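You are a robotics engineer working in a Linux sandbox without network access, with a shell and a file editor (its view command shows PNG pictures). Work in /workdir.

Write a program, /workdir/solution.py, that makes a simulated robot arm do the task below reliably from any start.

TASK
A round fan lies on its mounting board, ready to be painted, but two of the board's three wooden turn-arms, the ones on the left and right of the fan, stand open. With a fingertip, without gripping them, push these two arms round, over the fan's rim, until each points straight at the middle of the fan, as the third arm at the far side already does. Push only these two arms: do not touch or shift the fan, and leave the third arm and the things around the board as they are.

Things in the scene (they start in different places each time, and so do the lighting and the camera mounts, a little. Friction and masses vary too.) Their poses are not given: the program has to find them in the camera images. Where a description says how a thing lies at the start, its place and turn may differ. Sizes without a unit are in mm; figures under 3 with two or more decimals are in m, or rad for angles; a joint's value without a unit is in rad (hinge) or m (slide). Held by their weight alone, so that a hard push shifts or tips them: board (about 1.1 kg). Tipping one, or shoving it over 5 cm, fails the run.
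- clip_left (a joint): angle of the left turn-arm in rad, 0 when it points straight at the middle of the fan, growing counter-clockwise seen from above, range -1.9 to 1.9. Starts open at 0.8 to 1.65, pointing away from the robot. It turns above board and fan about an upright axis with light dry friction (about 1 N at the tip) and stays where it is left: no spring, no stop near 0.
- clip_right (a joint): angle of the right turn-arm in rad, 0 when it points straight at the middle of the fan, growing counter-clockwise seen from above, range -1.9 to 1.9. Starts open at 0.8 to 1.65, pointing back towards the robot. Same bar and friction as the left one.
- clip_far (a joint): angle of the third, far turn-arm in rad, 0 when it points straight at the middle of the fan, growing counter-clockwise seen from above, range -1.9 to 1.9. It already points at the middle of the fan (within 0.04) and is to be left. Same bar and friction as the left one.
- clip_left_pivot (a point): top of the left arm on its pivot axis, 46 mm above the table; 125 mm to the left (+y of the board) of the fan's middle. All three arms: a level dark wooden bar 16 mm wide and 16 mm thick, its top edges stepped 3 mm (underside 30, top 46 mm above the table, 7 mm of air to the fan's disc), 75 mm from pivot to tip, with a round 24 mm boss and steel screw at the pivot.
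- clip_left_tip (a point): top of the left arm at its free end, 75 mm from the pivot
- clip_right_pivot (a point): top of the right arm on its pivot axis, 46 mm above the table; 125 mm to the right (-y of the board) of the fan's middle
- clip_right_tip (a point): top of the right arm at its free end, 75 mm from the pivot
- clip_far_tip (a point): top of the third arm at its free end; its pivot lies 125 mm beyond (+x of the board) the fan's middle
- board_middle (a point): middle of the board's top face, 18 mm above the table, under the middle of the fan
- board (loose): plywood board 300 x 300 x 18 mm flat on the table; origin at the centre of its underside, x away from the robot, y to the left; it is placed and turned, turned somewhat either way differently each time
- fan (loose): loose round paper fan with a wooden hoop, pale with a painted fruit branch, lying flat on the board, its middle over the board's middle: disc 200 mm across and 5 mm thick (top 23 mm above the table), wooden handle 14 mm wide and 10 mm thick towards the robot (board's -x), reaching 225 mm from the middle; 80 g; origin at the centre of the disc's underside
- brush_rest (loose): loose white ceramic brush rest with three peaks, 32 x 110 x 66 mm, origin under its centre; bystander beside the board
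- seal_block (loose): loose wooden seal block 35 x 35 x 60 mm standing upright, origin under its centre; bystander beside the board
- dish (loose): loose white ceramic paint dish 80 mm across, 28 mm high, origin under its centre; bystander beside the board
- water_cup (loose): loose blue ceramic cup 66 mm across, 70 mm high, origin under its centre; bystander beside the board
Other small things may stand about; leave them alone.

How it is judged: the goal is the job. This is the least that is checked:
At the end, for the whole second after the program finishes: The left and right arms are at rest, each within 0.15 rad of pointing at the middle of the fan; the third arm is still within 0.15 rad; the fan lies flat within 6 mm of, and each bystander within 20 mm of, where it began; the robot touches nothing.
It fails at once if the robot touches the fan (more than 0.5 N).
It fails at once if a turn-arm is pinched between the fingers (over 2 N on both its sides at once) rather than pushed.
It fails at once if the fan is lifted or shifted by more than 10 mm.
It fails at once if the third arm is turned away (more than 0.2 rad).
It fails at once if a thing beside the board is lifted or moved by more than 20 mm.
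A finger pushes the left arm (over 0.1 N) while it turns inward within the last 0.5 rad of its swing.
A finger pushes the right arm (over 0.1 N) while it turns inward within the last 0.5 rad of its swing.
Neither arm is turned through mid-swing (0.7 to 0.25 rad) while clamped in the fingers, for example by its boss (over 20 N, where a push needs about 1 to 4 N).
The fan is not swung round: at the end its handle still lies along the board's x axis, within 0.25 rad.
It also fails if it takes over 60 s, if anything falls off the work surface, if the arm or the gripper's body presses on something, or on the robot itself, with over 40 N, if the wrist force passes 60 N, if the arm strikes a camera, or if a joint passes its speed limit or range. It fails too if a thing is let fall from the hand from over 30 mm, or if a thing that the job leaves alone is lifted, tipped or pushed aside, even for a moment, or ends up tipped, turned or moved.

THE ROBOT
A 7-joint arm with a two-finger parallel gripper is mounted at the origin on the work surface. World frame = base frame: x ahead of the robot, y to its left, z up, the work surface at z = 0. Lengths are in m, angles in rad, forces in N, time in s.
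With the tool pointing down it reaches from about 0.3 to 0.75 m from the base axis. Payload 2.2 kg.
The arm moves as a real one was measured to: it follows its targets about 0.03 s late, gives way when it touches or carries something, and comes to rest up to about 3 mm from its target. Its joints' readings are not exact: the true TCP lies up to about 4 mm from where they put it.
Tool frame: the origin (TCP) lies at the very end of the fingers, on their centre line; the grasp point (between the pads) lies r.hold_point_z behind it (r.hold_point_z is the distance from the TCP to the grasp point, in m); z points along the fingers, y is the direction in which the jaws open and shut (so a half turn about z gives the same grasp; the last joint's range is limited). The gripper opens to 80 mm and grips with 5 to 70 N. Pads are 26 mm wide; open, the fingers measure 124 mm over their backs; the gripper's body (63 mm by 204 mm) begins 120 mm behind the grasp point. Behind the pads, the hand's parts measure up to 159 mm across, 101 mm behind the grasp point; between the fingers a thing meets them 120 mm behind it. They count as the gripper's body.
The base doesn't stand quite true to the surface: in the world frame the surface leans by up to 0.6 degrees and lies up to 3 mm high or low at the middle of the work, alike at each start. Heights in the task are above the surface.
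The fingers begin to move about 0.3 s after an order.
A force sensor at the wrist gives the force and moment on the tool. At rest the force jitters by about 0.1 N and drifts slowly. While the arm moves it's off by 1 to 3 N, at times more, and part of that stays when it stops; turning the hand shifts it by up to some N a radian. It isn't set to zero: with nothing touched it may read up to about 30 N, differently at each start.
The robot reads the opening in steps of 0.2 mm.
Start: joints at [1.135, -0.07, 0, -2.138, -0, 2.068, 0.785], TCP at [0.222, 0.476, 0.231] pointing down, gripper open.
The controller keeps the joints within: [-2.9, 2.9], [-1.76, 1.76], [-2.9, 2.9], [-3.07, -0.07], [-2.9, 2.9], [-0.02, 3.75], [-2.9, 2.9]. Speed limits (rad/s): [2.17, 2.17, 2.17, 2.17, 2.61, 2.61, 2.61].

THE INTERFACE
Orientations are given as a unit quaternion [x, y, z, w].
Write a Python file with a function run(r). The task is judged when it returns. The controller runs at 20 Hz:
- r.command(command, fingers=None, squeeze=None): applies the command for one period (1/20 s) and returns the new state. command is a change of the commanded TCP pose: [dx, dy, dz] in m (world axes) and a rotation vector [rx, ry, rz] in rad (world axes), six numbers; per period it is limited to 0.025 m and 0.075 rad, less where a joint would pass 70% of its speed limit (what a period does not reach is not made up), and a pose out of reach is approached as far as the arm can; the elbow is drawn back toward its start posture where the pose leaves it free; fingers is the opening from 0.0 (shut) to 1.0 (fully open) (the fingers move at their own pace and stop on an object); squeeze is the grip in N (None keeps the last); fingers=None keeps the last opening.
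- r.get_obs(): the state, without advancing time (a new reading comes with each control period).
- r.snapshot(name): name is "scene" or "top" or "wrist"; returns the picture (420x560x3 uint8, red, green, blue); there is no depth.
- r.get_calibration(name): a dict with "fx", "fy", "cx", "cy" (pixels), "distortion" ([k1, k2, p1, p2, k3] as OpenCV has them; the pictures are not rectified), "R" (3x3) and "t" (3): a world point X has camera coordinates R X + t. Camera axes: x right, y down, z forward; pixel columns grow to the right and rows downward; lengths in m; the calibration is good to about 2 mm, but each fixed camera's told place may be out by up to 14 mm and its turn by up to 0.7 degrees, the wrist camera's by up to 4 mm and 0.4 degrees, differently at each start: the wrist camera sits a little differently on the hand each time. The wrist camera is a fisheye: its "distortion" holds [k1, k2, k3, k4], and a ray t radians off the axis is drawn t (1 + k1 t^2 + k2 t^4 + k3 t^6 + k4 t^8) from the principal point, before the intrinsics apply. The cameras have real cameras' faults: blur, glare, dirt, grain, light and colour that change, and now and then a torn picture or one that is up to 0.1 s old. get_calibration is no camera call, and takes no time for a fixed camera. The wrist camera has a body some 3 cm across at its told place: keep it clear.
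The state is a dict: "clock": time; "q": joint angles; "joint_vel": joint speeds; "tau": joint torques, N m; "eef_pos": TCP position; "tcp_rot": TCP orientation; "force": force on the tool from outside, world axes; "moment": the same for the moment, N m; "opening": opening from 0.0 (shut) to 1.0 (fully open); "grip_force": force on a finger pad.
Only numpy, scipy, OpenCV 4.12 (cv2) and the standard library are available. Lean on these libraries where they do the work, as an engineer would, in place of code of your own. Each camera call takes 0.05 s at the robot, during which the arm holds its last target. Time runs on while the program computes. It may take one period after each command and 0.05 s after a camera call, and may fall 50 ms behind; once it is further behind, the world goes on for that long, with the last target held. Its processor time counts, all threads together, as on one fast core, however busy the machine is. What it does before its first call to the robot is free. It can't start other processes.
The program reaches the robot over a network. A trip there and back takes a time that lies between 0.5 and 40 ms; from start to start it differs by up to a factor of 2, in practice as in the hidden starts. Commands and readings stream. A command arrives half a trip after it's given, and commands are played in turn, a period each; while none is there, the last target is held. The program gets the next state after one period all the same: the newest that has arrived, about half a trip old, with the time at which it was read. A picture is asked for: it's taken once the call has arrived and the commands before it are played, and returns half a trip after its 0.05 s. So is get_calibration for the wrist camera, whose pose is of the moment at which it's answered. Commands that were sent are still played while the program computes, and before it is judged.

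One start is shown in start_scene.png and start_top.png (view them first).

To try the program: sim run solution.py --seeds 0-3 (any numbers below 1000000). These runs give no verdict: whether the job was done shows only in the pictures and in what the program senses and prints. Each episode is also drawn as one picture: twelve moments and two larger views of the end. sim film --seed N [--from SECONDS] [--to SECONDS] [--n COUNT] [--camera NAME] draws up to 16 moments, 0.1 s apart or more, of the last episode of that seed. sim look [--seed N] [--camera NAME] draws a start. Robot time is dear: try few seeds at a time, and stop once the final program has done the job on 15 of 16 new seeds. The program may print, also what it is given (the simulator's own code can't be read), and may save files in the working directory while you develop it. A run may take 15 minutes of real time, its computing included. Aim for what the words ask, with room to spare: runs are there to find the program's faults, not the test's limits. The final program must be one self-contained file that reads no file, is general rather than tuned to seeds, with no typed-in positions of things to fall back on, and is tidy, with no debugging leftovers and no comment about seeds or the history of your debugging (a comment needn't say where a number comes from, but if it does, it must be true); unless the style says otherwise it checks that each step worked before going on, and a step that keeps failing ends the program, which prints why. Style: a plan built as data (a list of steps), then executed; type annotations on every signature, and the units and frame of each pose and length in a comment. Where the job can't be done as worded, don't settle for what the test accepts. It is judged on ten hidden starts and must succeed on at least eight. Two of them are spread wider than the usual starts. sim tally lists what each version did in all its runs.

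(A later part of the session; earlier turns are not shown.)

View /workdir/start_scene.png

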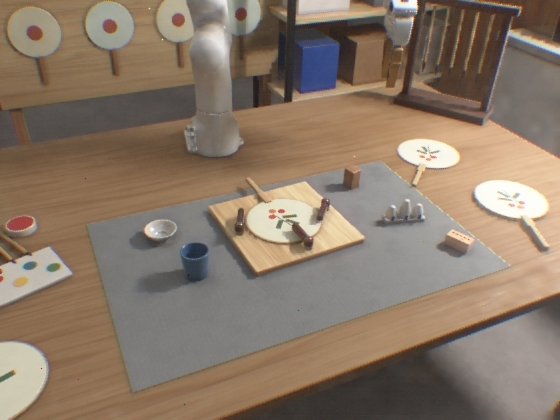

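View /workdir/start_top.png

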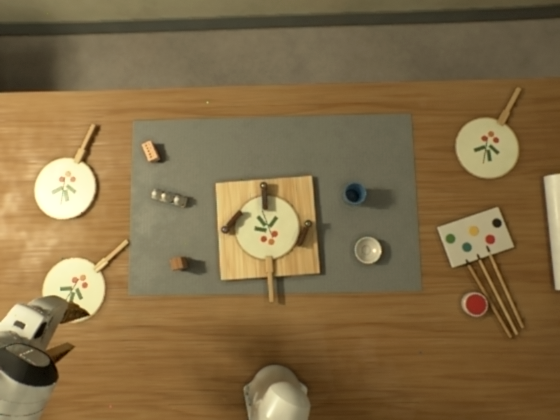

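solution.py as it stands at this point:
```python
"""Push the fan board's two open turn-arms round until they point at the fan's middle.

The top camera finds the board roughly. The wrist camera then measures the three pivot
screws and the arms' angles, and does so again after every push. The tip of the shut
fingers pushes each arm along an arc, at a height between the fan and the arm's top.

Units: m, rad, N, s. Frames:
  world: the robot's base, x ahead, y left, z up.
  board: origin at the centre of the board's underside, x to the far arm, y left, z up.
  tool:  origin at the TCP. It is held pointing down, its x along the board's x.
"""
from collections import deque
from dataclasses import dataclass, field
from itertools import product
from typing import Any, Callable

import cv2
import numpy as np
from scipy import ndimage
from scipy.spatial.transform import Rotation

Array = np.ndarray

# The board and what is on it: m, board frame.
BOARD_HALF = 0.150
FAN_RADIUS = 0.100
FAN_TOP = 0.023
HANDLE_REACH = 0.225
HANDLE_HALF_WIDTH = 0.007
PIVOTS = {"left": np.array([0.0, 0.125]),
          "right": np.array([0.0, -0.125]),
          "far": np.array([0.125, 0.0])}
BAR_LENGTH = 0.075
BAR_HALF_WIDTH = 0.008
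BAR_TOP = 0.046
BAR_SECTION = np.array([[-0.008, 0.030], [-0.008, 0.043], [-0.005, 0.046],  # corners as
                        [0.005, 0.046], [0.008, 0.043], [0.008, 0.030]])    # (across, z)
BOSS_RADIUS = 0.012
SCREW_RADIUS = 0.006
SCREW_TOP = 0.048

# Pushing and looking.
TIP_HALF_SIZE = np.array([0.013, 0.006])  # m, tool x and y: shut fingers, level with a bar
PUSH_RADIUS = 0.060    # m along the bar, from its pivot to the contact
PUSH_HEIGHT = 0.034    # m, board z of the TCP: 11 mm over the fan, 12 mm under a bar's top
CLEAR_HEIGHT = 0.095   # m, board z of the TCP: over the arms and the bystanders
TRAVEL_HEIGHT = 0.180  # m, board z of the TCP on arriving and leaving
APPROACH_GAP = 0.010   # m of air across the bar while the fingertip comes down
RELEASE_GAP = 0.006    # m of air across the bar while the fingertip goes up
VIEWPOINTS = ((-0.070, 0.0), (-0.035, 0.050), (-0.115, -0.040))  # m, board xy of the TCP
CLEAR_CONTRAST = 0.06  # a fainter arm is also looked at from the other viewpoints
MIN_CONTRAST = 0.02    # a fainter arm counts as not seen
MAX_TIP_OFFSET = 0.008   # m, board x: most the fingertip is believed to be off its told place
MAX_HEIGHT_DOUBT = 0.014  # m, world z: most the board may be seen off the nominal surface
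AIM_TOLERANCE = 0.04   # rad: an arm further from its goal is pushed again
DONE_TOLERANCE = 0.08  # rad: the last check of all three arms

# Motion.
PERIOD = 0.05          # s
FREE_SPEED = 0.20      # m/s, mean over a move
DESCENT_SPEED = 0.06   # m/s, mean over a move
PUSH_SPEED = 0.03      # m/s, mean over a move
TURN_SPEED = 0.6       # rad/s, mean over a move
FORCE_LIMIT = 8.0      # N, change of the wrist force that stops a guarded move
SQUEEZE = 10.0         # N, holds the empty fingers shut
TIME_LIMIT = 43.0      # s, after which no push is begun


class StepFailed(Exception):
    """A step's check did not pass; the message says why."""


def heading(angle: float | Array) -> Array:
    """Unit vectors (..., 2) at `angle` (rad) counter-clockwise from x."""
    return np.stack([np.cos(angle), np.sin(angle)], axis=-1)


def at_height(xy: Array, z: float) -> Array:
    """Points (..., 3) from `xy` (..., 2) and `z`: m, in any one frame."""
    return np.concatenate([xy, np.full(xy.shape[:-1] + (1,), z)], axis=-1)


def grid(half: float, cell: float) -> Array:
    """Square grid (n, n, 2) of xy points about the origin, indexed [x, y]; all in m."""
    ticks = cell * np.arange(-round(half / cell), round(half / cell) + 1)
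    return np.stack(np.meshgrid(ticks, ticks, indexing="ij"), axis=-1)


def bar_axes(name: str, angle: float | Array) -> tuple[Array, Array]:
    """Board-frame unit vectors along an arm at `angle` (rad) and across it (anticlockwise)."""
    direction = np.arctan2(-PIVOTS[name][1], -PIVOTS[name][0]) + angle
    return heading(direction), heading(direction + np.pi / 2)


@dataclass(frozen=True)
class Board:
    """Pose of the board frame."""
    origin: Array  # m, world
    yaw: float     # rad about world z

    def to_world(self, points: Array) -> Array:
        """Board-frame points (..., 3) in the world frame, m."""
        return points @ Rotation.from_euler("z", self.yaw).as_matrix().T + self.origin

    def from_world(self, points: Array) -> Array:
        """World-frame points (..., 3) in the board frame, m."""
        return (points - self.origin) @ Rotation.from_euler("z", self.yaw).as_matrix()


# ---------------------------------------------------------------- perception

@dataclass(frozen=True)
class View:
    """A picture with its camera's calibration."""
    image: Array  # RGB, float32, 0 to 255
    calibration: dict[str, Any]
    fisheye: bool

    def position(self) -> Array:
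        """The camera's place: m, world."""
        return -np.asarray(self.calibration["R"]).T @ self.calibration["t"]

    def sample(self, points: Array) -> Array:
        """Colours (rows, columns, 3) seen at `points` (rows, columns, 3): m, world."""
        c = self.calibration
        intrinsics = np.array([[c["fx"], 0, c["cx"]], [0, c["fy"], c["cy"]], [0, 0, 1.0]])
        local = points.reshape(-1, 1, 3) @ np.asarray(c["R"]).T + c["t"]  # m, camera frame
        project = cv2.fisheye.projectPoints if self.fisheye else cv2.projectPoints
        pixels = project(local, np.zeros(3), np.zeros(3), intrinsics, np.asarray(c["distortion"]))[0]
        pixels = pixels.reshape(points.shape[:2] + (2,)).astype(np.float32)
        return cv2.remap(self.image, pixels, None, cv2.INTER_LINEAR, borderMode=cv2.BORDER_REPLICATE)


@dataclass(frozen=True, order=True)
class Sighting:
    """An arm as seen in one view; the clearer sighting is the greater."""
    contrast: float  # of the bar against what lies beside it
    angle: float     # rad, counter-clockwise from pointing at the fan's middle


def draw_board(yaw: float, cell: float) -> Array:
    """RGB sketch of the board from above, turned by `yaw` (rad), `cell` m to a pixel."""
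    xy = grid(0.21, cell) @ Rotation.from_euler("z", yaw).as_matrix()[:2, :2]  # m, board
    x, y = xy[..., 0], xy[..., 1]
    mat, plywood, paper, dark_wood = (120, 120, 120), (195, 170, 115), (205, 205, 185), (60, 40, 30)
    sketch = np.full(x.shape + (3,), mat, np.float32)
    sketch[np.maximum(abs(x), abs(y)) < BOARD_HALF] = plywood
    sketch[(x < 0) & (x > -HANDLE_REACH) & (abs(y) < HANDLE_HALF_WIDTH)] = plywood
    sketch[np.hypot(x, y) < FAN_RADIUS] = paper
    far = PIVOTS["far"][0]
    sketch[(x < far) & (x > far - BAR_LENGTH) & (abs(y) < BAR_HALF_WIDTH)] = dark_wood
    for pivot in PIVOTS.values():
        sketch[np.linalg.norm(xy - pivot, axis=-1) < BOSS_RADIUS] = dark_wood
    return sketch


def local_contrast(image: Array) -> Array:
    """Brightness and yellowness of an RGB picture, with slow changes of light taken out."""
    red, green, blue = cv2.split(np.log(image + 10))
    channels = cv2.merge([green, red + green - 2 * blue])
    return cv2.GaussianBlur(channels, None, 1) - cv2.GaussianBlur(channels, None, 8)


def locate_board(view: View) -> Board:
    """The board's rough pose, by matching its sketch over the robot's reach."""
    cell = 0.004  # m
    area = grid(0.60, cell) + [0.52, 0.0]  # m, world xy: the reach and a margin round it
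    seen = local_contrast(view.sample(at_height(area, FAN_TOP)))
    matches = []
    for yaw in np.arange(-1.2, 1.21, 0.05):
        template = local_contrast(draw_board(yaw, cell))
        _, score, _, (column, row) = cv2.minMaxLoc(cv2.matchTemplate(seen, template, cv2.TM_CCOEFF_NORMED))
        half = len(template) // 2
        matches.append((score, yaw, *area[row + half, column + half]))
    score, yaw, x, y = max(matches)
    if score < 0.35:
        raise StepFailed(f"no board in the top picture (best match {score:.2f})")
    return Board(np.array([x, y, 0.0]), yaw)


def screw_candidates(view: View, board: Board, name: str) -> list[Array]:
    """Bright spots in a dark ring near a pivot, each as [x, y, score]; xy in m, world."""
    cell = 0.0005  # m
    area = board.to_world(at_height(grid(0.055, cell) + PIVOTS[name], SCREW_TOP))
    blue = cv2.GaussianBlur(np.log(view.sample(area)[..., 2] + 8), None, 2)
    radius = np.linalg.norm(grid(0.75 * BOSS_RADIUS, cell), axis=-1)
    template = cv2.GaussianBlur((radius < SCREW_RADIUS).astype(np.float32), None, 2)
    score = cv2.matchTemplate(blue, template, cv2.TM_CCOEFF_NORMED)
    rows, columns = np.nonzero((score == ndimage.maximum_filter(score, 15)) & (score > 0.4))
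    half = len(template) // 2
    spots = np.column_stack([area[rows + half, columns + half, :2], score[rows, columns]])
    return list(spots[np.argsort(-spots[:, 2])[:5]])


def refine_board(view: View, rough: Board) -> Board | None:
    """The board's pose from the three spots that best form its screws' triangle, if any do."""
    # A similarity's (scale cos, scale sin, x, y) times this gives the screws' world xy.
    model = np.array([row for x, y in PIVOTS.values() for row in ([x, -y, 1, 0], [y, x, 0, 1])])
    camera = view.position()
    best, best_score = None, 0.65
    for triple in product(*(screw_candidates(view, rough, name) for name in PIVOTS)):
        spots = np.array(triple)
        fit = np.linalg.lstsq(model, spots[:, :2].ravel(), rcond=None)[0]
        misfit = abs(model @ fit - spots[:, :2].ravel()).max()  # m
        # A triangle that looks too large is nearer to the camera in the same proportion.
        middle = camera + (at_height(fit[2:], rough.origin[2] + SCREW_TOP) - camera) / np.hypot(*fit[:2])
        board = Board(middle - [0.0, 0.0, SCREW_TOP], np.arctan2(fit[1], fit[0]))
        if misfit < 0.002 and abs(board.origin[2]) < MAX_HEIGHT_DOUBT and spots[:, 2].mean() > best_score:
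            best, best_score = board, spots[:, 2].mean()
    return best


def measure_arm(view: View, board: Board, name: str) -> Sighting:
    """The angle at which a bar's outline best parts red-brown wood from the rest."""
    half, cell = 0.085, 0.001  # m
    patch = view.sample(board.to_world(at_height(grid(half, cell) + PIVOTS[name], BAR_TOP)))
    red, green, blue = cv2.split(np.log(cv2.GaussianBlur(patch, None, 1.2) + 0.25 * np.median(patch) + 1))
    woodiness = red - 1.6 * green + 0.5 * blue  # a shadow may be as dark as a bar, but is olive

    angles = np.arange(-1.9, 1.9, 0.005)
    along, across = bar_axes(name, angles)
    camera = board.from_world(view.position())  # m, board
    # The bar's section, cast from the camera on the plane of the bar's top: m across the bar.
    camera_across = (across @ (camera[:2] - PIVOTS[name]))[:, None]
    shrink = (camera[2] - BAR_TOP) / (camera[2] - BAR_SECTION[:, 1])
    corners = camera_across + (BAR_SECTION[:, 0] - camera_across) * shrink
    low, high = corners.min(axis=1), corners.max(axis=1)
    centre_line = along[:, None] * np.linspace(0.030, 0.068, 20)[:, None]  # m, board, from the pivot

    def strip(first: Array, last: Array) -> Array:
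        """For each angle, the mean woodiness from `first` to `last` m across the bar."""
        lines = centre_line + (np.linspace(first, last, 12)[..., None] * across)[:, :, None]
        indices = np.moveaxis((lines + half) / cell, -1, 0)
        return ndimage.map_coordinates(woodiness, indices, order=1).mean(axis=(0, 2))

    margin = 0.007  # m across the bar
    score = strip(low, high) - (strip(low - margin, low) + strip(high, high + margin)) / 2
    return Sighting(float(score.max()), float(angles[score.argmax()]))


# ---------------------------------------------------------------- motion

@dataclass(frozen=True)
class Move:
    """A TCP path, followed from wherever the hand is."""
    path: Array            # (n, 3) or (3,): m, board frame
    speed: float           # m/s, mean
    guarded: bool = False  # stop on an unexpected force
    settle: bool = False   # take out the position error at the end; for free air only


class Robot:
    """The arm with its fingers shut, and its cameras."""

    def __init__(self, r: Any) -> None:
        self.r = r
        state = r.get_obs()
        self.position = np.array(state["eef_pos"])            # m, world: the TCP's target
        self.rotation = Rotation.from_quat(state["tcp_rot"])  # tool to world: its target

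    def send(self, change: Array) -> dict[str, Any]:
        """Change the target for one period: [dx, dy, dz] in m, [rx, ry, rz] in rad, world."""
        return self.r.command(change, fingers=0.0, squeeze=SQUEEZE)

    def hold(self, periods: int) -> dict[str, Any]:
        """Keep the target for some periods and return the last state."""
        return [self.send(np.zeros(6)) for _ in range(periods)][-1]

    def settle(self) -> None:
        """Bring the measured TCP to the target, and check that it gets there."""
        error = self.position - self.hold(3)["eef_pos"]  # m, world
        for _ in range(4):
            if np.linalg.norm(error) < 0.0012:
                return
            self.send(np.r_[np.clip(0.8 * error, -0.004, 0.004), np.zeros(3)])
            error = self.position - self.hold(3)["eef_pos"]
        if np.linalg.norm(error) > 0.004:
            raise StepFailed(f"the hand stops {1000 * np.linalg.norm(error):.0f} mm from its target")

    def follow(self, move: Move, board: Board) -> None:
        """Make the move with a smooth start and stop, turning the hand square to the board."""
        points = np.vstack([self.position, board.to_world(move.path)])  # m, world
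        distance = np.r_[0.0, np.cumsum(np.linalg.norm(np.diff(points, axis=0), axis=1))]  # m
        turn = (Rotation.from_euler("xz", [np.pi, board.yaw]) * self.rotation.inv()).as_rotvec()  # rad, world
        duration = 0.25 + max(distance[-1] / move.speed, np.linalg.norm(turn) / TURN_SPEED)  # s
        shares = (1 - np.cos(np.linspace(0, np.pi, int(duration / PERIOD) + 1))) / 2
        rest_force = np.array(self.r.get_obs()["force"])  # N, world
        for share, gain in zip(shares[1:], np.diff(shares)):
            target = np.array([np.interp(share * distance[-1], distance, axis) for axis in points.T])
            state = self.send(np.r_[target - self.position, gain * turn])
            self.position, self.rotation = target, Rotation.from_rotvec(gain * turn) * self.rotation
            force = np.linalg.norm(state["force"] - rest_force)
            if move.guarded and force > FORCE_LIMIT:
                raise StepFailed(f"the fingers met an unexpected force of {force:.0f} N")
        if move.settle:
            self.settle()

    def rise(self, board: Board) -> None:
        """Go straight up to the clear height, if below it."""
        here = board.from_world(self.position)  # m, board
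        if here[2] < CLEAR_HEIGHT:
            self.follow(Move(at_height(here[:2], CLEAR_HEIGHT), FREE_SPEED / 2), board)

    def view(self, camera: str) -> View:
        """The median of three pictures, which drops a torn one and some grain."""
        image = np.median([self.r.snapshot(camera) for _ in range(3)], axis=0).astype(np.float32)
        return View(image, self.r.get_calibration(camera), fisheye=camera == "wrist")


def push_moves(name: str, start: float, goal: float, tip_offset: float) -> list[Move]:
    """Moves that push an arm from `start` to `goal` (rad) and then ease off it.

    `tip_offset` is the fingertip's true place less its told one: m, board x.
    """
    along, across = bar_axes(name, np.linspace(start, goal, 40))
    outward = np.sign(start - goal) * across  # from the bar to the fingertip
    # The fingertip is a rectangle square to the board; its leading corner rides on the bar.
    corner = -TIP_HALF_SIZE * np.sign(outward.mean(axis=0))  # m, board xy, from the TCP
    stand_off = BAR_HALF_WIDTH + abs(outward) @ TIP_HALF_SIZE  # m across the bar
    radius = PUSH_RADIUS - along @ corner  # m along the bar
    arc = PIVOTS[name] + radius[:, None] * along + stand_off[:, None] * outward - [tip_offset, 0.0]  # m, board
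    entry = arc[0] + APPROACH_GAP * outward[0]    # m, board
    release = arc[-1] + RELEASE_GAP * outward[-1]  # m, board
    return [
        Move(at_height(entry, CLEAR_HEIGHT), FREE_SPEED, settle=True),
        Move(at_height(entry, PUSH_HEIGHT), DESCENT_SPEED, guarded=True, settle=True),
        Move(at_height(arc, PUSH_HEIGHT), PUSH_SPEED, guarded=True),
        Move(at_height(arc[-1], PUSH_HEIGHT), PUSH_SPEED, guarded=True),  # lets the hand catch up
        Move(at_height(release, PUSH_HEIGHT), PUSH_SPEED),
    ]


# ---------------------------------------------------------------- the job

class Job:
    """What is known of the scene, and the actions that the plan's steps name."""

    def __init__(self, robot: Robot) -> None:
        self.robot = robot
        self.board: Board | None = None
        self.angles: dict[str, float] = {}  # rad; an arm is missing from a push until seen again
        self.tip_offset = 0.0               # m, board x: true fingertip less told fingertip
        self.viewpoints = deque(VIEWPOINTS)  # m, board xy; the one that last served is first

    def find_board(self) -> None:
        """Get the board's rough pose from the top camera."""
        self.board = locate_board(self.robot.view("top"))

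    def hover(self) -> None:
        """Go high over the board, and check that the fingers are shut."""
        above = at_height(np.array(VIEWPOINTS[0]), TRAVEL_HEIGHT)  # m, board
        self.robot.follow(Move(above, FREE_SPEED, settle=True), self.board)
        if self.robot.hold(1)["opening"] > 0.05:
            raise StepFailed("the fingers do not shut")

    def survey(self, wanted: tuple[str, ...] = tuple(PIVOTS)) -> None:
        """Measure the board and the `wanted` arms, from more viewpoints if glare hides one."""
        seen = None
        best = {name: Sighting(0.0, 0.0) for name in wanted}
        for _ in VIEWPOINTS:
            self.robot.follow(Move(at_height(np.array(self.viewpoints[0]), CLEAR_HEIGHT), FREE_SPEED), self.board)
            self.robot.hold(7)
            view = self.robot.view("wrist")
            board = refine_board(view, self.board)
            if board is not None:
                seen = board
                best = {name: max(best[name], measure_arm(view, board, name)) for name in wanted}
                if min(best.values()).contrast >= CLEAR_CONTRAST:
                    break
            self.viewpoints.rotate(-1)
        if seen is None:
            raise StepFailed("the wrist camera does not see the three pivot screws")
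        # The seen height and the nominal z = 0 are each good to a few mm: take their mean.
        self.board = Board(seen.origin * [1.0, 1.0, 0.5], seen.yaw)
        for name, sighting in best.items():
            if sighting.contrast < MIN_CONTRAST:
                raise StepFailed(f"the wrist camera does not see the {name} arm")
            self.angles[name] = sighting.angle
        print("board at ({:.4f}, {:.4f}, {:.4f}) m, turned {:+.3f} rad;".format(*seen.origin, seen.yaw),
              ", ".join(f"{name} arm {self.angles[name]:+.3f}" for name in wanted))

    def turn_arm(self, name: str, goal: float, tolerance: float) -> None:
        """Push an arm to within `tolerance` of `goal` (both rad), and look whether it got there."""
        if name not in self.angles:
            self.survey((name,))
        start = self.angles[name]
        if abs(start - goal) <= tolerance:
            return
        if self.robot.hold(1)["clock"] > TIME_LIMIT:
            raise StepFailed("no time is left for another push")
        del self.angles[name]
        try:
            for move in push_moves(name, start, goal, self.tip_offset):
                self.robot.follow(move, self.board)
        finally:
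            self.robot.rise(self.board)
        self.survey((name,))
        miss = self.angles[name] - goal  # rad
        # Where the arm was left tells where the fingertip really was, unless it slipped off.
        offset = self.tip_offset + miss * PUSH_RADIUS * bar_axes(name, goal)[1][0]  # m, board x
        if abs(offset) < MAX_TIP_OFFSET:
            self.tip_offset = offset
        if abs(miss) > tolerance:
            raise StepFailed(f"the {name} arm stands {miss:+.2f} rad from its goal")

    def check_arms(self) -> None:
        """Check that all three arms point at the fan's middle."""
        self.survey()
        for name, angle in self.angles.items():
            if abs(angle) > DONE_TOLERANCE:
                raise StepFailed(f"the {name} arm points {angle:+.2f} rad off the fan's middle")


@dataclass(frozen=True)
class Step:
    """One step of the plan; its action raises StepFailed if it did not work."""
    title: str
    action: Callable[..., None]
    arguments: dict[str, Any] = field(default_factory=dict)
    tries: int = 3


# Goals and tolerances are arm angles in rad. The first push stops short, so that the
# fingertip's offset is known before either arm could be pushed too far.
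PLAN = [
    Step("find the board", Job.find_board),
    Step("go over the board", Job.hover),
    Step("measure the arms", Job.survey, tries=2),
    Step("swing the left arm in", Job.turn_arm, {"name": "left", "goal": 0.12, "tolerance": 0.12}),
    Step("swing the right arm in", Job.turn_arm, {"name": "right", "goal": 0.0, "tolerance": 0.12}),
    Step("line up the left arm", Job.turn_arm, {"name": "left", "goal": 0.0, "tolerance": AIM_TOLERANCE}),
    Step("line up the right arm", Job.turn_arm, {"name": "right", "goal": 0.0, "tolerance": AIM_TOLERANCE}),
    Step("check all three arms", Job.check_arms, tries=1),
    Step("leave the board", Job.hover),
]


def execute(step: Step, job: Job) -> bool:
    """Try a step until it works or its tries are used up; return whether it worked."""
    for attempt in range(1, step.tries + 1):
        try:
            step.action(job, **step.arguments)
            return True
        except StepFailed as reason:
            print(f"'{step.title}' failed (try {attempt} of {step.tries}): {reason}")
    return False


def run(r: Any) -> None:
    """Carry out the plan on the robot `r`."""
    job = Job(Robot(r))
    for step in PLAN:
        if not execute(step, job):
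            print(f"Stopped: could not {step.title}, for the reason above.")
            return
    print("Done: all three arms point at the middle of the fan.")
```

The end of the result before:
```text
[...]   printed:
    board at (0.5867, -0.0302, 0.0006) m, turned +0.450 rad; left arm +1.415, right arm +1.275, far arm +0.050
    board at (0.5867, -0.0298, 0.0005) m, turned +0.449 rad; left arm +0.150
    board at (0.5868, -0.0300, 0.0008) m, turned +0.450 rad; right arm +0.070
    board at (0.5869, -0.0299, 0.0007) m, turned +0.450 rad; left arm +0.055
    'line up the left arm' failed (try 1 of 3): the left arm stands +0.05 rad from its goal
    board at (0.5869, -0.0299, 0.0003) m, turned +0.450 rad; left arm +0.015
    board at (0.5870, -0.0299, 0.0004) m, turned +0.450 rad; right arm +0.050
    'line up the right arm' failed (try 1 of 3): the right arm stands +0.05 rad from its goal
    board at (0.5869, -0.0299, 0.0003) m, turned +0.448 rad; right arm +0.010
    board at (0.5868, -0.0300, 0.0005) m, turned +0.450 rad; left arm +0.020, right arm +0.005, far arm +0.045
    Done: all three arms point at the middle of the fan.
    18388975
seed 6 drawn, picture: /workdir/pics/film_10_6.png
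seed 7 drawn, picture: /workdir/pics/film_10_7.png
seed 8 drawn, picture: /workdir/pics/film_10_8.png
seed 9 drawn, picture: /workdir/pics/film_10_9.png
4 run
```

```bash
cd /workdir; python3 - <<'E'
s=open('solution.py').read()
def rep(a,b):
    global s
    assert s.count(a)==1,a
    s=s.replace(a,b)
rep("MAX_TIP_OFFSET = 0.008   # m, board x: most the fingertip is believed to be off its told place\n","MAX_AIM_ERROR = 0.13   # rad: a larger miss is a slip, and says nothing about the aim\n")
rep("PUSH_RADIUS = 0.060","GIVE = 0.0012          # m across the bar by which the hand trails its target in a push\nPUSH_RADIUS = 0.060")
rep(''', tip_offset: float) -> list[Move]:
    """Moves that push an arm from `start` to `goal` (rad) and then ease off it.

    `tip_offset` is the fingertip's true place less its told one: m, board x.
    """''',''') -> list[Move]:
    """Moves that push an arm from `start` to `goal` (rad) and then ease off it."""''')
rep("@ TIP_HALF_SIZE  #","@ TIP_HALF_SIZE - GIVE  #")
rep(" - [tip_offset, 0.0]","")
rep("self.tip_offset = 0.0               # m, board x: true fingertip less told fingertip",'self.aim_errors = {"left": 0.0, "right": 0.0}  # rad: angle reached less angle aimed at')
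rep("        del self.angles[name]\n","        aim = goal - self.aim_errors[name]  # rad\n        del self.angles[name]\n")
rep("push_moves(name, start, goal, self.tip_offset)","push_moves(name, start - self.aim_errors[name], aim)")
a=s.index("        miss = self.angles");b=s.index("        if abs(miss) > tol")
s=s[:a]+'''        if abs(self.angles[name] - aim) < MAX_AIM_ERROR:
            self.aim_errors[name] = self.angles[name] - aim
        miss = self.angles[name] - goal  # rad
'''+s[b:]
rep('"goal": 0.12,','"goal": 0.0,')
rep('''# Goals and tolerances are arm angles in rad. The first push stops short, so that the
# fingertip's offset is known before either arm could be pushed too far.''','''# Goals and tolerances are arm angles in rad, 0 pointing at the fan's middle.
# A lining-up step pushes only if the swing before it was not exact enough.''')
open('solution.py','w').write(s)
E
sed -n 20,72p solution.py; sed -n '/^def push_moves/,$p' solution.py; sim run solution.py --seeds 100-103
```

```text
from scipy.spatial.transform import Rotation

Array = np.ndarray

# The board and what is on it: m, board frame.
BOARD_HALF = 0.150
FAN_RADIUS = 0.100
FAN_TOP = 0.023
HANDLE_REACH = 0.225
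HANDLE_HALF_WIDTH = 0.007
PIVOTS = {"left": np.array([0.0, 0.125]),
          "right": np.array([0.0, -0.125]),
          "far": np.array([0.125, 0.0])}
BAR_LENGTH = 0.075
BAR_HALF_WIDTH = 0.008
BAR_TOP = 0.046
BAR_SECTION = np.array([[-0.008, 0.030], [-0.008, 0.043], [-0.005, 0.046],  # corners as
                        [0.005, 0.046], [0.008, 0.043], [0.008, 0.030]])    # (across, z)
BOSS_RADIUS = 0.012
SCREW_RADIUS = 0.006
SCREW_TOP = 0.048

# Pushing and looking.
TIP_HALF_SIZE = np.array([0.013, 0.006])  # m, tool x and y: shut fingers, level with a bar
GIVE = 0.0012          # m across the bar by which the hand trails its target in a push
PUSH_RADIUS = 0.060    # m along the bar, from its pivot to the contact
PUSH_HEIGHT = 0.034    # m, board z of the TCP: 11 mm over the fan, 12 mm under a bar's top
CLEAR_HEIGHT = 0.095   # m, board z of the TCP: over the arms and the bystanders
TRAVEL_HEIGHT = 0.180  # m, board z of the TCP on arriving and leaving
APPROACH_GAP = 0.010   # m of air across the bar while the fingertip comes down
RELEASE_GAP = 0.006    # m of air across the bar while the fingertip goes up
VIEWPOINTS = ((-0.070, 0.0), (-0.035, 0.050), (-0.115, -0.040))  # m, board xy of the TCP
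CLEAR_CONTRAST = 0.06  # a fainter arm is also looked at from the other viewpoints
MIN_CONTRAST = 0.02    # a fainter arm counts as not seen
MAX_AIM_ERROR = 0.13   # rad: a larger miss is a slip, and says nothing about the aim
MAX_HEIGHT_DOUBT = 0.014  # m, world z: most the board may be seen off the nominal surface
AIM_TOLERANCE = 0.04   # rad: an arm further from its goal is pushed again
DONE_TOLERANCE = 0.08  # rad: the last check of all three arms

# Motion.
PERIOD = 0.05          # s
FREE_SPEED = 0.20      # m/s, mean over a move
DESCENT_SPEED = 0.06   # m/s, mean over a move
PUSH_SPEED = 0.03      # m/s, mean over a move
TURN_SPEED = 0.6       # rad/s, mean over a move
FORCE_LIMIT = 8.0      # N, change of the wrist force that stops a guarded move
SQUEEZE = 10.0         # N, holds the empty fingers shut
TIME_LIMIT = 43.0      # s, after which no push is begun


class StepFailed(Exception):
    """A step's check did not pass; the message says why."""

def push_moves(name: str, start: float, goal: float) -> list[Move]:
    """Moves that push an arm from `start` to `goal` (rad) and then ease off it."""
    along, across = bar_axes(name, np.linspace(start, goal, 40))
    outward = np.sign(start - goal) * across  # from the bar to the fingertip
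    # The fingertip is a rectangle square to the board; its leading corner rides on the bar.
    corner = -TIP_HALF_SIZE * np.sign(outward.mean(axis=0))  # m, board xy, from the TCP
    stand_off = BAR_HALF_WIDTH + abs(outward) @ TIP_HALF_SIZE - GIVE  # m across the bar
    radius = PUSH_RADIUS - along @ corner  # m along the bar
    arc = PIVOTS[name] + radius[:, None] * along + stand_off[:, None] * outward  # m, board
    entry = arc[0] + APPROACH_GAP * outward[0]    # m, board
    release = arc[-1] + RELEASE_GAP * outward[-1]  # m, board
    return [
        Move(at_height(entry, CLEAR_HEIGHT), FREE_SPEED, settle=True),
        Move(at_height(entry, PUSH_HEIGHT), DESCENT_SPEED, guarded=True, settle=True),
        Move(at_height(arc, PUSH_HEIGHT), PUSH_SPEED, guarded=True),
        Move(at_height(arc[-1], PUSH_HEIGHT), PUSH_SPEED, guarded=True),  # lets the hand catch up
        Move(at_height(release, PUSH_HEIGHT), PUSH_SPEED),
    ]


# ---------------------------------------------------------------- the job

class Job:
    """What is known of the scene, and the actions that the plan's steps name."""

    def __init__(self, robot: Robot) -> None:
        self.robot = robot
        self.board: Board | None = None
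        self.angles: dict[str, float] = {}  # rad; an arm is missing from a push until seen again
        self.aim_errors = {"left": 0.0, "right": 0.0}  # rad: angle reached less angle aimed at
        self.viewpoints = deque(VIEWPOINTS)  # m, board xy; the one that last served is first

    def find_board(self) -> None:
        """Get the board's rough pose from the top camera."""
        self.board = locate_board(self.robot.view("top"))

    def hover(self) -> None:
        """Go high over the board, and check that the fingers are shut."""
        above = at_height(np.array(VIEWPOINTS[0]), TRAVEL_HEIGHT)  # m, board
        self.robot.follow(Move(above, FREE_SPEED, settle=True), self.board)
        if self.robot.hold(1)["opening"] > 0.05:
            raise StepFailed("the fingers do not shut")

    def survey(self, wanted: tuple[str, ...] = tuple(PIVOTS)) -> None:
        """Measure the board and the `wanted` arms, from more viewpoints if glare hides one."""
        seen = None
        best = {name: Sighting(0.0, 0.0) for name in wanted}
        for _ in VIEWPOINTS:
            self.robot.follow(Move(at_height(np.array(self.viewpoints[0]), CLEAR_HEIGHT), FREE_SPEED), self.board)
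            self.robot.hold(7)
            view = self.robot.view("wrist")
            board = refine_board(view, self.board)
            if board is not None:
                seen = board
                best = {name: max(best[name], measure_arm(view, board, name)) for name in wanted}
                if min(best.values()).contrast >= CLEAR_CONTRAST:
                    break
            self.viewpoints.rotate(-1)
        if seen is None:
            raise StepFailed("the wrist camera does not see the three pivot screws")
        # The seen height and the nominal z = 0 are each good to a few mm: take their mean.
        self.board = Board(seen.origin * [1.0, 1.0, 0.5], seen.yaw)
        for name, sighting in best.items():
            if sighting.contrast < MIN_CONTRAST:
                raise StepFailed(f"the wrist camera does not see the {name} arm")
            self.angles[name] = sighting.angle
        print("board at ({:.4f}, {:.4f}, {:.4f}) m, turned {:+.3f} rad;".format(*seen.origin, seen.yaw),
              ", ".join(f"{name} arm {self.angles[name]:+.3f}" for name in wanted))

    def turn_arm(self, name: str, goal: float, tolerance: float) -> None:
        """Push an arm to within `tolerance` of `goal` (both rad), and look whether it got there."""
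        if name not in self.angles:
            self.survey((name,))
        start = self.angles[name]
        if abs(start - goal) <= tolerance:
            return
        if self.robot.hold(1)["clock"] > TIME_LIMIT:
            raise StepFailed("no time is left for another push")
        aim = goal - self.aim_errors[name]  # rad
        del self.angles[name]
        try:
            for move in push_moves(name, start - self.aim_errors[name], aim):
                self.robot.follow(move, self.board)
        finally:
            self.robot.rise(self.board)
        self.survey((name,))
        if abs(self.angles[name] - aim) < MAX_AIM_ERROR:
            self.aim_errors[name] = self.angles[name] - aim
        miss = self.angles[name] - goal  # rad
        if abs(miss) > tolerance:
            raise StepFailed(f"the {name} arm stands {miss:+.2f} rad from its goal")

    def check_arms(self) -> None:
        """Check that all three arms point at the fan's middle."""
        self.survey()
        for name, angle in self.angles.items():
            if abs(angle) > DONE_TOLERANCE:
                raise StepFailed(f"the {name} arm points {angle:+.2f} rad off the fan's middle")


@dataclass(frozen=True)
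class Step:
    """One step of the plan; its action raises StepFailed if it did not work."""
    title: str
    action: Callable[..., None]
    arguments: dict[str, Any] = field(default_factory=dict)
    tries: int = 3


# Goals and tolerances are arm angles in rad, 0 pointing at the fan's middle.
# A lining-up step pushes only if the swing before it was not exact enough.
PLAN = [
    Step("find the board", Job.find_board),
    Step("go over the board", Job.hover),
    Step("measure the arms", Job.survey, tries=2),
    Step("swing the left arm in", Job.turn_arm, {"name": "left", "goal": 0.0, "tolerance": 0.12}),
    Step("swing the right arm in", Job.turn_arm, {"name": "right", "goal": 0.0, "tolerance": 0.12}),
    Step("line up the left arm", Job.turn_arm, {"name": "left", "goal": 0.0, "tolerance": AIM_TOLERANCE}),
    Step("line up the right arm", Job.turn_arm, {"name": "right", "goal": 0.0, "tolerance": AIM_TOLERANCE}),
    Step("check all three arms", Job.check_arms, tries=1),
    Step("leave the board", Job.hover),
]


def execute(step: Step, job: Job) -> bool:
    """Try a step until it works or its tries are used up; return whether it worked."""
    for attempt in range(1, step.tries + 1):
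        try:
            step.action(job, **step.arguments)
            return True
        except StepFailed as reason:
            print(f"'{step.title}' failed (try {attempt} of {step.tries}): {reason}")
    return False


def run(r: Any) -> None:
    """Carry out the plan on the robot `r`."""
    job = Job(Robot(r))
    for step in PLAN:
        if not execute(step, job):
            print(f"Stopped: could not {step.title}, for the reason above.")
            return
    print("Done: all three arms point at the middle of the fan.")
seed 100: ran (39.19 s, 0.82 s of it while the program computed)
  peaks (forces smoothed over 0.04 s; joint_speed as a share of its limit): {'wrist_N': 2.14, 'joint_speed': 0.37}
  printed:
    board at (0.5638, -0.0534, -0.0007) m, turned -0.116 rad; left arm +1.155, right arm +1.125, far arm -0.020
    board at (0.5635, -0.0532, -0.0012) m, turned -0.116 rad; left arm -0.050
    board at (0.5637, -0.0532, -0.0010) m, turned -0.115 rad; right arm +0.070
    board at (0.5637, -0.0531, -0.0009) m, turned -0.115 rad; left arm +0.005
    board at (0.5636, -0.0530, -0.0010) m, turned -0.116 rad; right arm -0.025
    board at (0.5637, -0.0530, -0.0010) m, turned -0.115 rad; left arm +0.005, right arm -0.020, far arm -0.015
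    Done: all three arms point at the middle of the fan.
seed 101: ran (37.41 s, 0.76 s of it while the program computed)
  peaks (forces smoothed over 0.04 s; joint_speed as a share of its limit): {'wrist_N': 2.1, 'joint_speed': 0.33}
  printed:
    board at (0.5674, 0.1016, 0.0012) m, turned +0.506 rad; left arm +1.350, right arm +1.215, far arm +0.055
    board at (0.5674, 0.1020, 0.0014) m, turned +0.506 rad; left arm -0.050
    board at (0.5675, 0.1018, 0.0013) m, turned +0.507 rad; right arm +0.060
    board at (0.5674, 0.1020, 0.0010) m, turned +0.506 rad; left arm -0.000
    board at (0.5675, 0.1019, 0.0011) m, turned +0.508 rad; right arm -0.020
    board at (0.5674, 0.1017, 0.0012) m, turned +0.507 rad; left arm +0.005, right arm -0.025, far arm +0.055
    Done: all three arms point at the middle of the fan.
seed 102: ran (32.88 s, 1.07 s of it while the program computed)
  peaks (forces smoothed over 0.04 s; joint_speed as a share of its limit): {'wrist_N': 2.0, 'joint_speed': 0.45}
  printed:
    board at (0.5520, -0.0705, -0.0056) m, turned -0.657 rad; left arm +0.915, right arm +0.900, far arm +0.010
    board at (0.5524, -0.0704, -0.0050) m, turned -0.657 rad; left arm +0.010
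    board at (0.5523, -0.0707, -0.0057) m, turned -0.657 rad; right arm -0.025
    board at (0.5521, -0.0706, -0.0058) m, turned -0.659 rad; left arm +0.010, right arm -0.035, far arm -0.000
    Done: all three arms point at the middle of the fan.
seed 103: ran (36.28 s, 0.74 s of it while the program computed)
  peaks (forces smoothed over 0.04 s; joint_speed as a share of its limit): {'wrist_N': 2.1, 'joint_speed': 0.3}
  printed:
    board at (0.4814, -0.1005, -0.0020) m, turned +0.124 rad; left arm +0.935, right arm +0.865, far arm -0.025
    board at (0.4817, -0.1002, -0.0018) m, turned +0.124 rad; left arm -0.045
    board at (0.4816, -0.1004, -0.0021) m, turned +0.123 rad; right arm +0.050
    board at (0.4817, -0.1002, -0.0017) m, turned +0.124 rad; left arm -0.010
    board at (0.4816, -0.1003, -0.0020) m, turned +0.123 rad; right arm -0.015
    board at (0.4817, -0.1002, -0.0017) m, turned +0.124 rad; left arm -0.010, right arm -0.010, far arm -0.015
    Done: all three arms point at the middle of the fan.
seed 100 drawn, picture: /workdir/pics/film_14_100.png
seed 101 drawn, picture: /workdir/pics/film_14_101.png
seed 102 drawn, picture: /workdir/pics/film_14_102.png
seed 103 drawn, picture: /workdir/pics/film_14_103.png
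4 run
```

```bash
cd /workdir; sim run solution.py --seeds 104-109; sim run solution.py --seeds 110-115; sim tally; python3 - <<'E'
import cv2,glob,numpy as np
I=[]
for s in range(100,116):
    a=cv2.imread(glob.glob(f'pics/film_*_{s}.png')[0])[730:980,130:470]
    a=cv2.resize(a,None,fx=1.4,fy=1.4,interpolation=cv2.INTER_CUBIC);cv2.putText(a,str(s),(5,20),0,.7,(0,255,255),2);I.append(a)
cv2.imwrite('m.png',np.vstack([np.hstack(I[i:i+4]) for i in range(0,16,4)]))
E
```

View /workdir/m.png

```text
seed 104: ran (24.97 s, 0.67 s of it while the program computed)
  peaks (forces smoothed over 0.04 s; joint_speed as a share of its limit): {'wrist_N': 1.98, 'joint_speed': 0.43}
  printed:
    board at (0.5252, 0.0559, 0.0004) m, turned -0.266 rad; left arm +0.945, right arm +1.200, far arm +0.035
    board at (0.5251, 0.0560, 0.0005) m, turned -0.264 rad; left arm -0.035
    board at (0.5252, 0.0559, 0.0005) m, turned -0.264 rad; right arm +0.030
    board at (0.5252, 0.0560, 0.0006) m, turned -0.265 rad; left arm -0.035, right arm +0.025, far arm +0.035
    Done: all three arms point at the middle of the fan.
seed 105: ran (25.42 s, 0.57 s of it while the program computed)
  peaks (forces smoothed over 0.04 s; joint_speed as a share of its limit): {'wrist_N': 2.06, 'joint_speed': 0.42}
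  printed:
    board at (0.5853, 0.0961, 0.0009) m, turned +0.058 rad; left arm +1.390, right arm +1.130, far arm +0.015
    board at (0.5853, 0.0963, 0.0008) m, turned +0.057 rad; left arm -0.000
    board at (0.5852, 0.0962, 0.0008) m, turned +0.059 rad; right arm -0.030
    board at (0.5853, 0.0964, 0.0010) m, turned +0.058 rad; left arm +0.005, right arm -0.030, far arm +0.020
    Done: all three arms point at the middle of the fan.
seed 106: ran (26.09 s, 0.71 s of it while the program computed)
  peaks (forces smoothed over 0.04 s; joint_speed as a share of its limit): {'wrist_N': 2.04, 'joint_speed': 0.36}
  printed:
    board at (0.5072, 0.0339, 0.0008) m, turned -0.033 rad; left arm +1.375, right arm +1.180, far arm +0.050
    board at (0.5074, 0.0339, 0.0003) m, turned -0.031 rad; left arm -0.015
    board at (0.5073, 0.0340, 0.0005) m, turned -0.032 rad; right arm +0.010
    board at (0.5073, 0.0341, 0.0006) m, turned -0.033 rad; left arm -0.015, right arm +0.010, far arm +0.055
    Done: all three arms point at the middle of the fan.
seed 107: ran (26.17 s, 0.71 s of it while the program computed)
  peaks (forces smoothed over 0.04 s; joint_speed as a share of its limit): {'wrist_N': 2.02, 'joint_speed': 0.37}
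  printed:
    board at (0.5245, -0.0973, -0.0028) m, turned -0.328 rad; left arm +1.550, right arm +0.885, far arm -0.000
    board at (0.5244, -0.0972, -0.0026) m, turned -0.328 rad; left arm +0.010
    board at (0.5245, -0.0972, -0.0026) m, turned -0.329 rad; right arm -0.015
    board at (0.5246, -0.0971, -0.0026) m, turned -0.327 rad; left arm -0.000, right arm -0.010, far arm +0.005
    Done: all three arms point at the middle of the fan.
seed 108: ran (38.38 s, 0.62 s of it while the program computed)
  peaks (forces smoothed over 0.04 s; joint_speed as a share of its limit): {'wrist_N': 2.06, 'joint_speed': 0.28}
  printed:
    board at (0.4862, -0.0073, -0.0026) m, turned +0.152 rad; left arm +1.325, right arm +1.555, far arm +0.020
    board at (0.4863, -0.0072, -0.0029) m, turned +0.153 rad; left arm -0.050
    board at (0.4862, -0.0073, -0.0026) m, turned +0.152 rad; right arm +0.070
    board at (0.4864, -0.0071, -0.0030) m, turned +0.153 rad; left arm -0.010
    board at (0.4863, -0.0072, -0.0026) m, turned +0.152 rad; right arm -0.015
    board at (0.4861, -0.0073, -0.0025) m, turned +0.151 rad; left arm -0.005, right arm -0.020, far arm +0.020
    Done: all three arms point at the middle of the fan.
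seed 109: ran (25.97 s, 0.7 s of it while the program computed)
  peaks (forces smoothed over 0.04 s; joint_speed as a share of its limit): {'wrist_N': 2.01, 'joint_speed': 0.43}
  printed:
    board at (0.5638, 0.0062, 0.0002) m, turned -0.257 rad; left arm +0.935, right arm +1.575, far arm +0.030
    board at (0.5637, 0.0066, -0.0001) m, turned -0.258 rad; left arm +0.010
    board at (0.5637, 0.0065, -0.0004) m, turned -0.257 rad; right arm -0.005
    board at (0.5636, 0.0067, -0.0001) m, turned -0.258 rad; left arm +0.010, right arm -0.010, far arm +0.040
    Done: all three arms point at the middle of the fan.
seed 104 drawn, picture: /workdir/pics/film_20_104.png
seed 105 drawn, picture: /workdir/pics/film_20_105.png
seed 106 drawn, picture: /workdir/pics/film_20_106.png
seed 107 drawn, picture: /workdir/pics/film_20_107.png
seed 108 drawn, picture: /workdir/pics/film_20_108.png
seed 109 drawn, picture: /workdir/pics/film_20_109.png
6 run
seed 110: ran (33.07 s, 0.75 s of it while the program computed)
  peaks (forces smoothed over 0.04 s; joint_speed as a share of its limit): {'wrist_N': 2.1, 'joint_speed': 0.29}
  printed:
    board at (0.4949, -0.1028, 0.0008) m, turned +0.039 rad; left arm +1.275, right arm +1.470, far arm +0.035
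    board at (0.4951, -0.1028, 0.0009) m, turned +0.039 rad; left arm -0.030
    board at (0.4951, -0.1027, 0.0008) m, turned +0.041 rad; right arm +0.045
    board at (0.4950, -0.1027, 0.0007) m, turned +0.040 rad; right arm -0.015
    board at (0.4952, -0.1027, 0.0008) m, turned +0.040 rad; left arm -0.030, right arm -0.010, far arm +0.040
    Done: all three arms point at the middle of the fan.
seed 111: ran (25.53 s, 0.68 s of it while the program computed)
  peaks (forces smoothed over 0.04 s; joint_speed as a share of its limit): {'wrist_N': 2.09, 'joint_speed': 0.3}
  printed:
    board at (0.4768, -0.0449, -0.0001) m, turned +0.344 rad; left arm +1.020, right arm +0.905, far arm -0.000
    board at (0.4771, -0.0452, -0.0005) m, turned +0.345 rad; left arm -0.030
    board at (0.4771, -0.0449, -0.0006) m, turned +0.344 rad; right arm +0.020
    board at (0.4769, -0.0452, -0.0004) m, turned +0.345 rad; left arm -0.025, right arm +0.010, far arm -0.000
    Done: all three arms point at the middle of the fan.
seed 112: ran (26.75 s, 0.69 s of it while the program computed)
  peaks (forces smoothed over 0.04 s; joint_speed as a share of its limit): {'wrist_N': 2.04, 'joint_speed': 0.47}
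  printed:
    board at (0.5527, -0.0054, -0.0004) m, turned -0.821 rad; left arm +1.205, right arm +1.220, far arm +0.005
    board at (0.5525, -0.0051, 0.0000) m, turned -0.820 rad; left arm +0.010
    board at (0.5525, -0.0054, -0.0001) m, turned -0.819 rad; right arm -0.015
    board at (0.5526, -0.0051, -0.0003) m, turned -0.821 rad; left arm +0.005, right arm -0.020, far arm +0.010
    Done: all three arms point at the middle of the fan.
seed 113: ran (38.26 s, 0.82 s of it while the program computed)
  peaks (forces smoothed over 0.04 s; joint_speed as a share of its limit): {'wrist_N': 2.03, 'joint_speed': 0.38}
  printed:
    board at (0.4746, 0.0895, -0.0003) m, turned +0.606 rad; left arm +1.225, right arm +1.365, far arm +0.020
    board at (0.4746, 0.0896, -0.0002) m, turned +0.607 rad; left arm +0.060
    board at (0.4746, 0.0896, -0.0001) m, turned +0.607 rad; right arm -0.050
    board at (0.4747, 0.0896, -0.0004) m, turned +0.608 rad; left arm -0.020
    board at (0.4746, 0.0897, -0.0002) m, turned +0.605 rad; right arm -0.015
    board at (0.4747, 0.0897, -0.0004) m, turned +0.607 rad; left arm -0.025, right arm -0.010, far arm +0.020
    Done: all three arms point at the middle of the fan.
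seed 114: ran (25.41 s, 0.67 s of it while the program computed)
  peaks (forces smoothed over 0.04 s; joint_speed as a share of its limit): {'wrist_N': 2.09, 'joint_speed': 0.31}
  printed:
    board at (0.5537, -0.0692, -0.0028) m, turned +0.042 rad; left arm +1.230, right arm +0.820, far arm -0.020
    board at (0.5537, -0.0693, -0.0033) m, turned +0.045 rad; left arm -0.030
    board at (0.5537, -0.0690, -0.0035) m, turned +0.043 rad; right arm +0.030
    board at (0.5538, -0.0691, -0.0036) m, turned +0.042 rad; left arm -0.040, right arm +0.030, far arm -0.010
    Done: all three arms point at the middle of the fan.
seed 115: ran (25.42 s, 0.69 s of it while the program computed)
  peaks (forces smoothed over 0.04 s; joint_speed as a share of its limit): {'wrist_N': 2.07, 'joint_speed': 0.31}
  printed:
    board at (0.5550, -0.0649, -0.0044) m, turned +0.258 rad; left arm +0.780, right arm +1.295, far arm -0.020
    board at (0.5553, -0.0644, -0.0049) m, turned +0.258 rad; left arm +0.020
    board at (0.5551, -0.0644, -0.0046) m, turned +0.258 rad; right arm -0.015
    board at (0.5552, -0.0646, -0.0048) m, turned +0.258 rad; left arm +0.020, right arm -0.020, far arm -0.020
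    Done: all three arms point at the middle of the fan.
seed 110 drawn, picture: /workdir/pics/film_26_110.png
seed 111 drawn, picture: /workdir/pics/film_26_111.png
seed 112 drawn, picture: /workdir/pics/film_26_112.png
seed 113 drawn, picture: /workdir/pics/film_26_113.png
seed 114 drawn, picture: /workdir/pics/film_26_114.png
seed 115 drawn, picture: /workdir/pics/film_26_115.png
6 run
version 1, ex.py: 1 runs, on seeds 1; peak wrist force 3 N, highest fall 0 mm, largest shift of a thing to be left alone 0 mm
version 2, dev.py: 2 runs, on seeds 1-2; peak wrist force 2 N, highest fall 0 mm, largest shift of a thing to be left alone 0 mm
version 3, dev.py: 3 runs, on seeds 0,4,6; peak wrist force 3 N, highest fall 0 mm, largest shift of a thing to be left alone 0 mm
version 4, dev.py: 4 runs, on seeds 6-9; peak wrist force 2 N, highest fall 0 mm, largest shift of a thing to be left alone 0 mm
version 5, solution.py as it stands: 16 runs, on seeds 100-115; peak wrist force 2 N, highest fall 0 mm, largest shift of a thing to be left alone 0 mm
```

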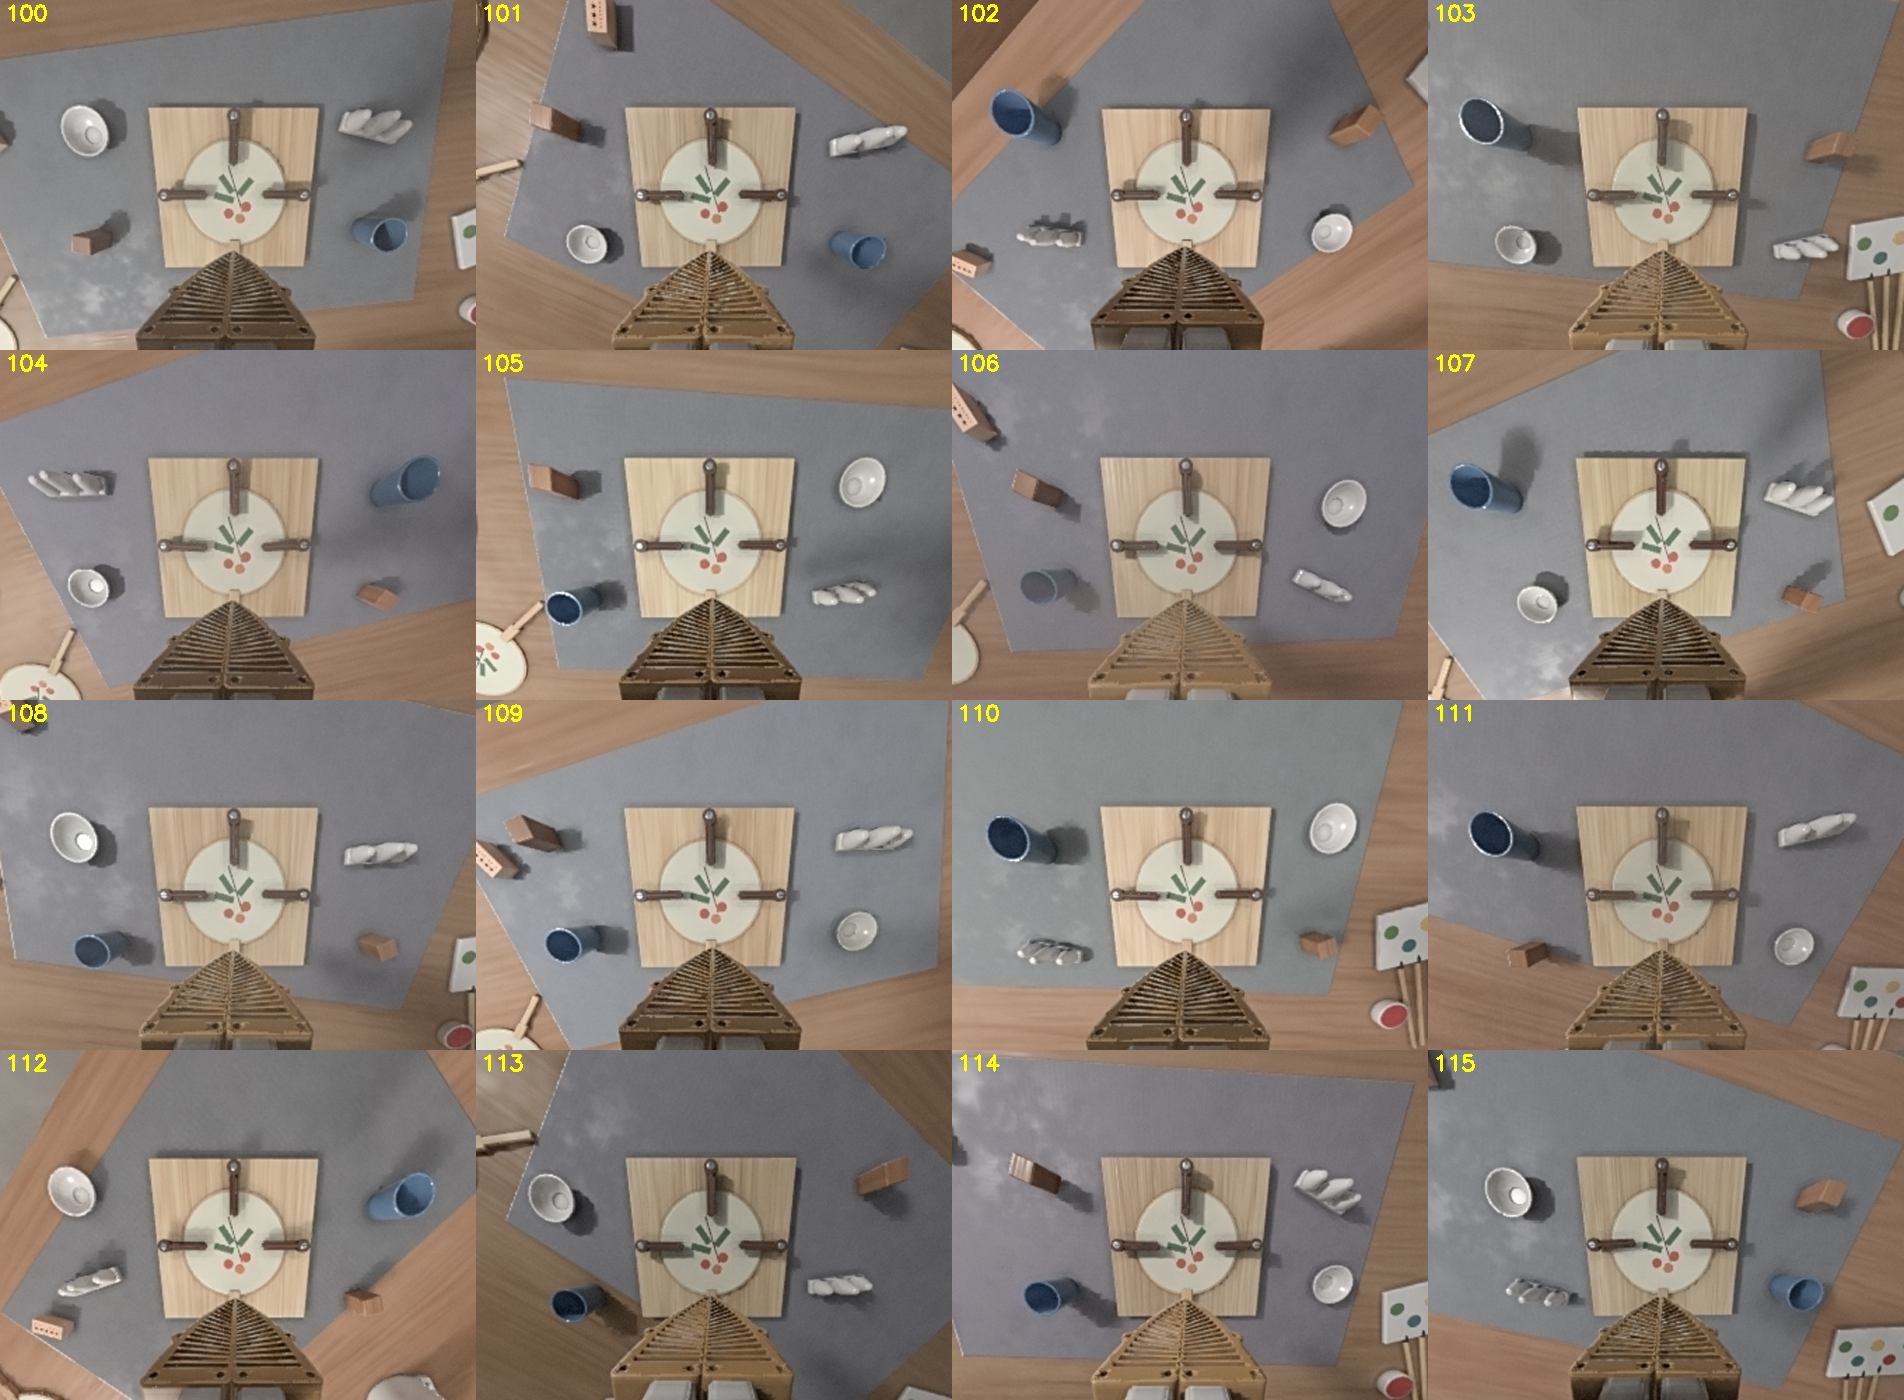

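```bash
cd /workdir; sim tally | tail -1; python3 -m py_compile solution.py && echo compiles; grep -niE 'seed|pickle|open\(|debug' solution.py; rm -rf dev.py ex.py v.py a.py t.py t2.py t3.py t4.py rec.txt touch.txt m.png d __pycache__; ls
```

```text
version 5, solution.py as it stands: 16 runs, on seeds 100-115; peak wrist force 2 N, highest fall 0 mm, largest shift of a thing to be left alone 0 mm
compiles
pics
solution.py
start_scene.png
start_top.png
```

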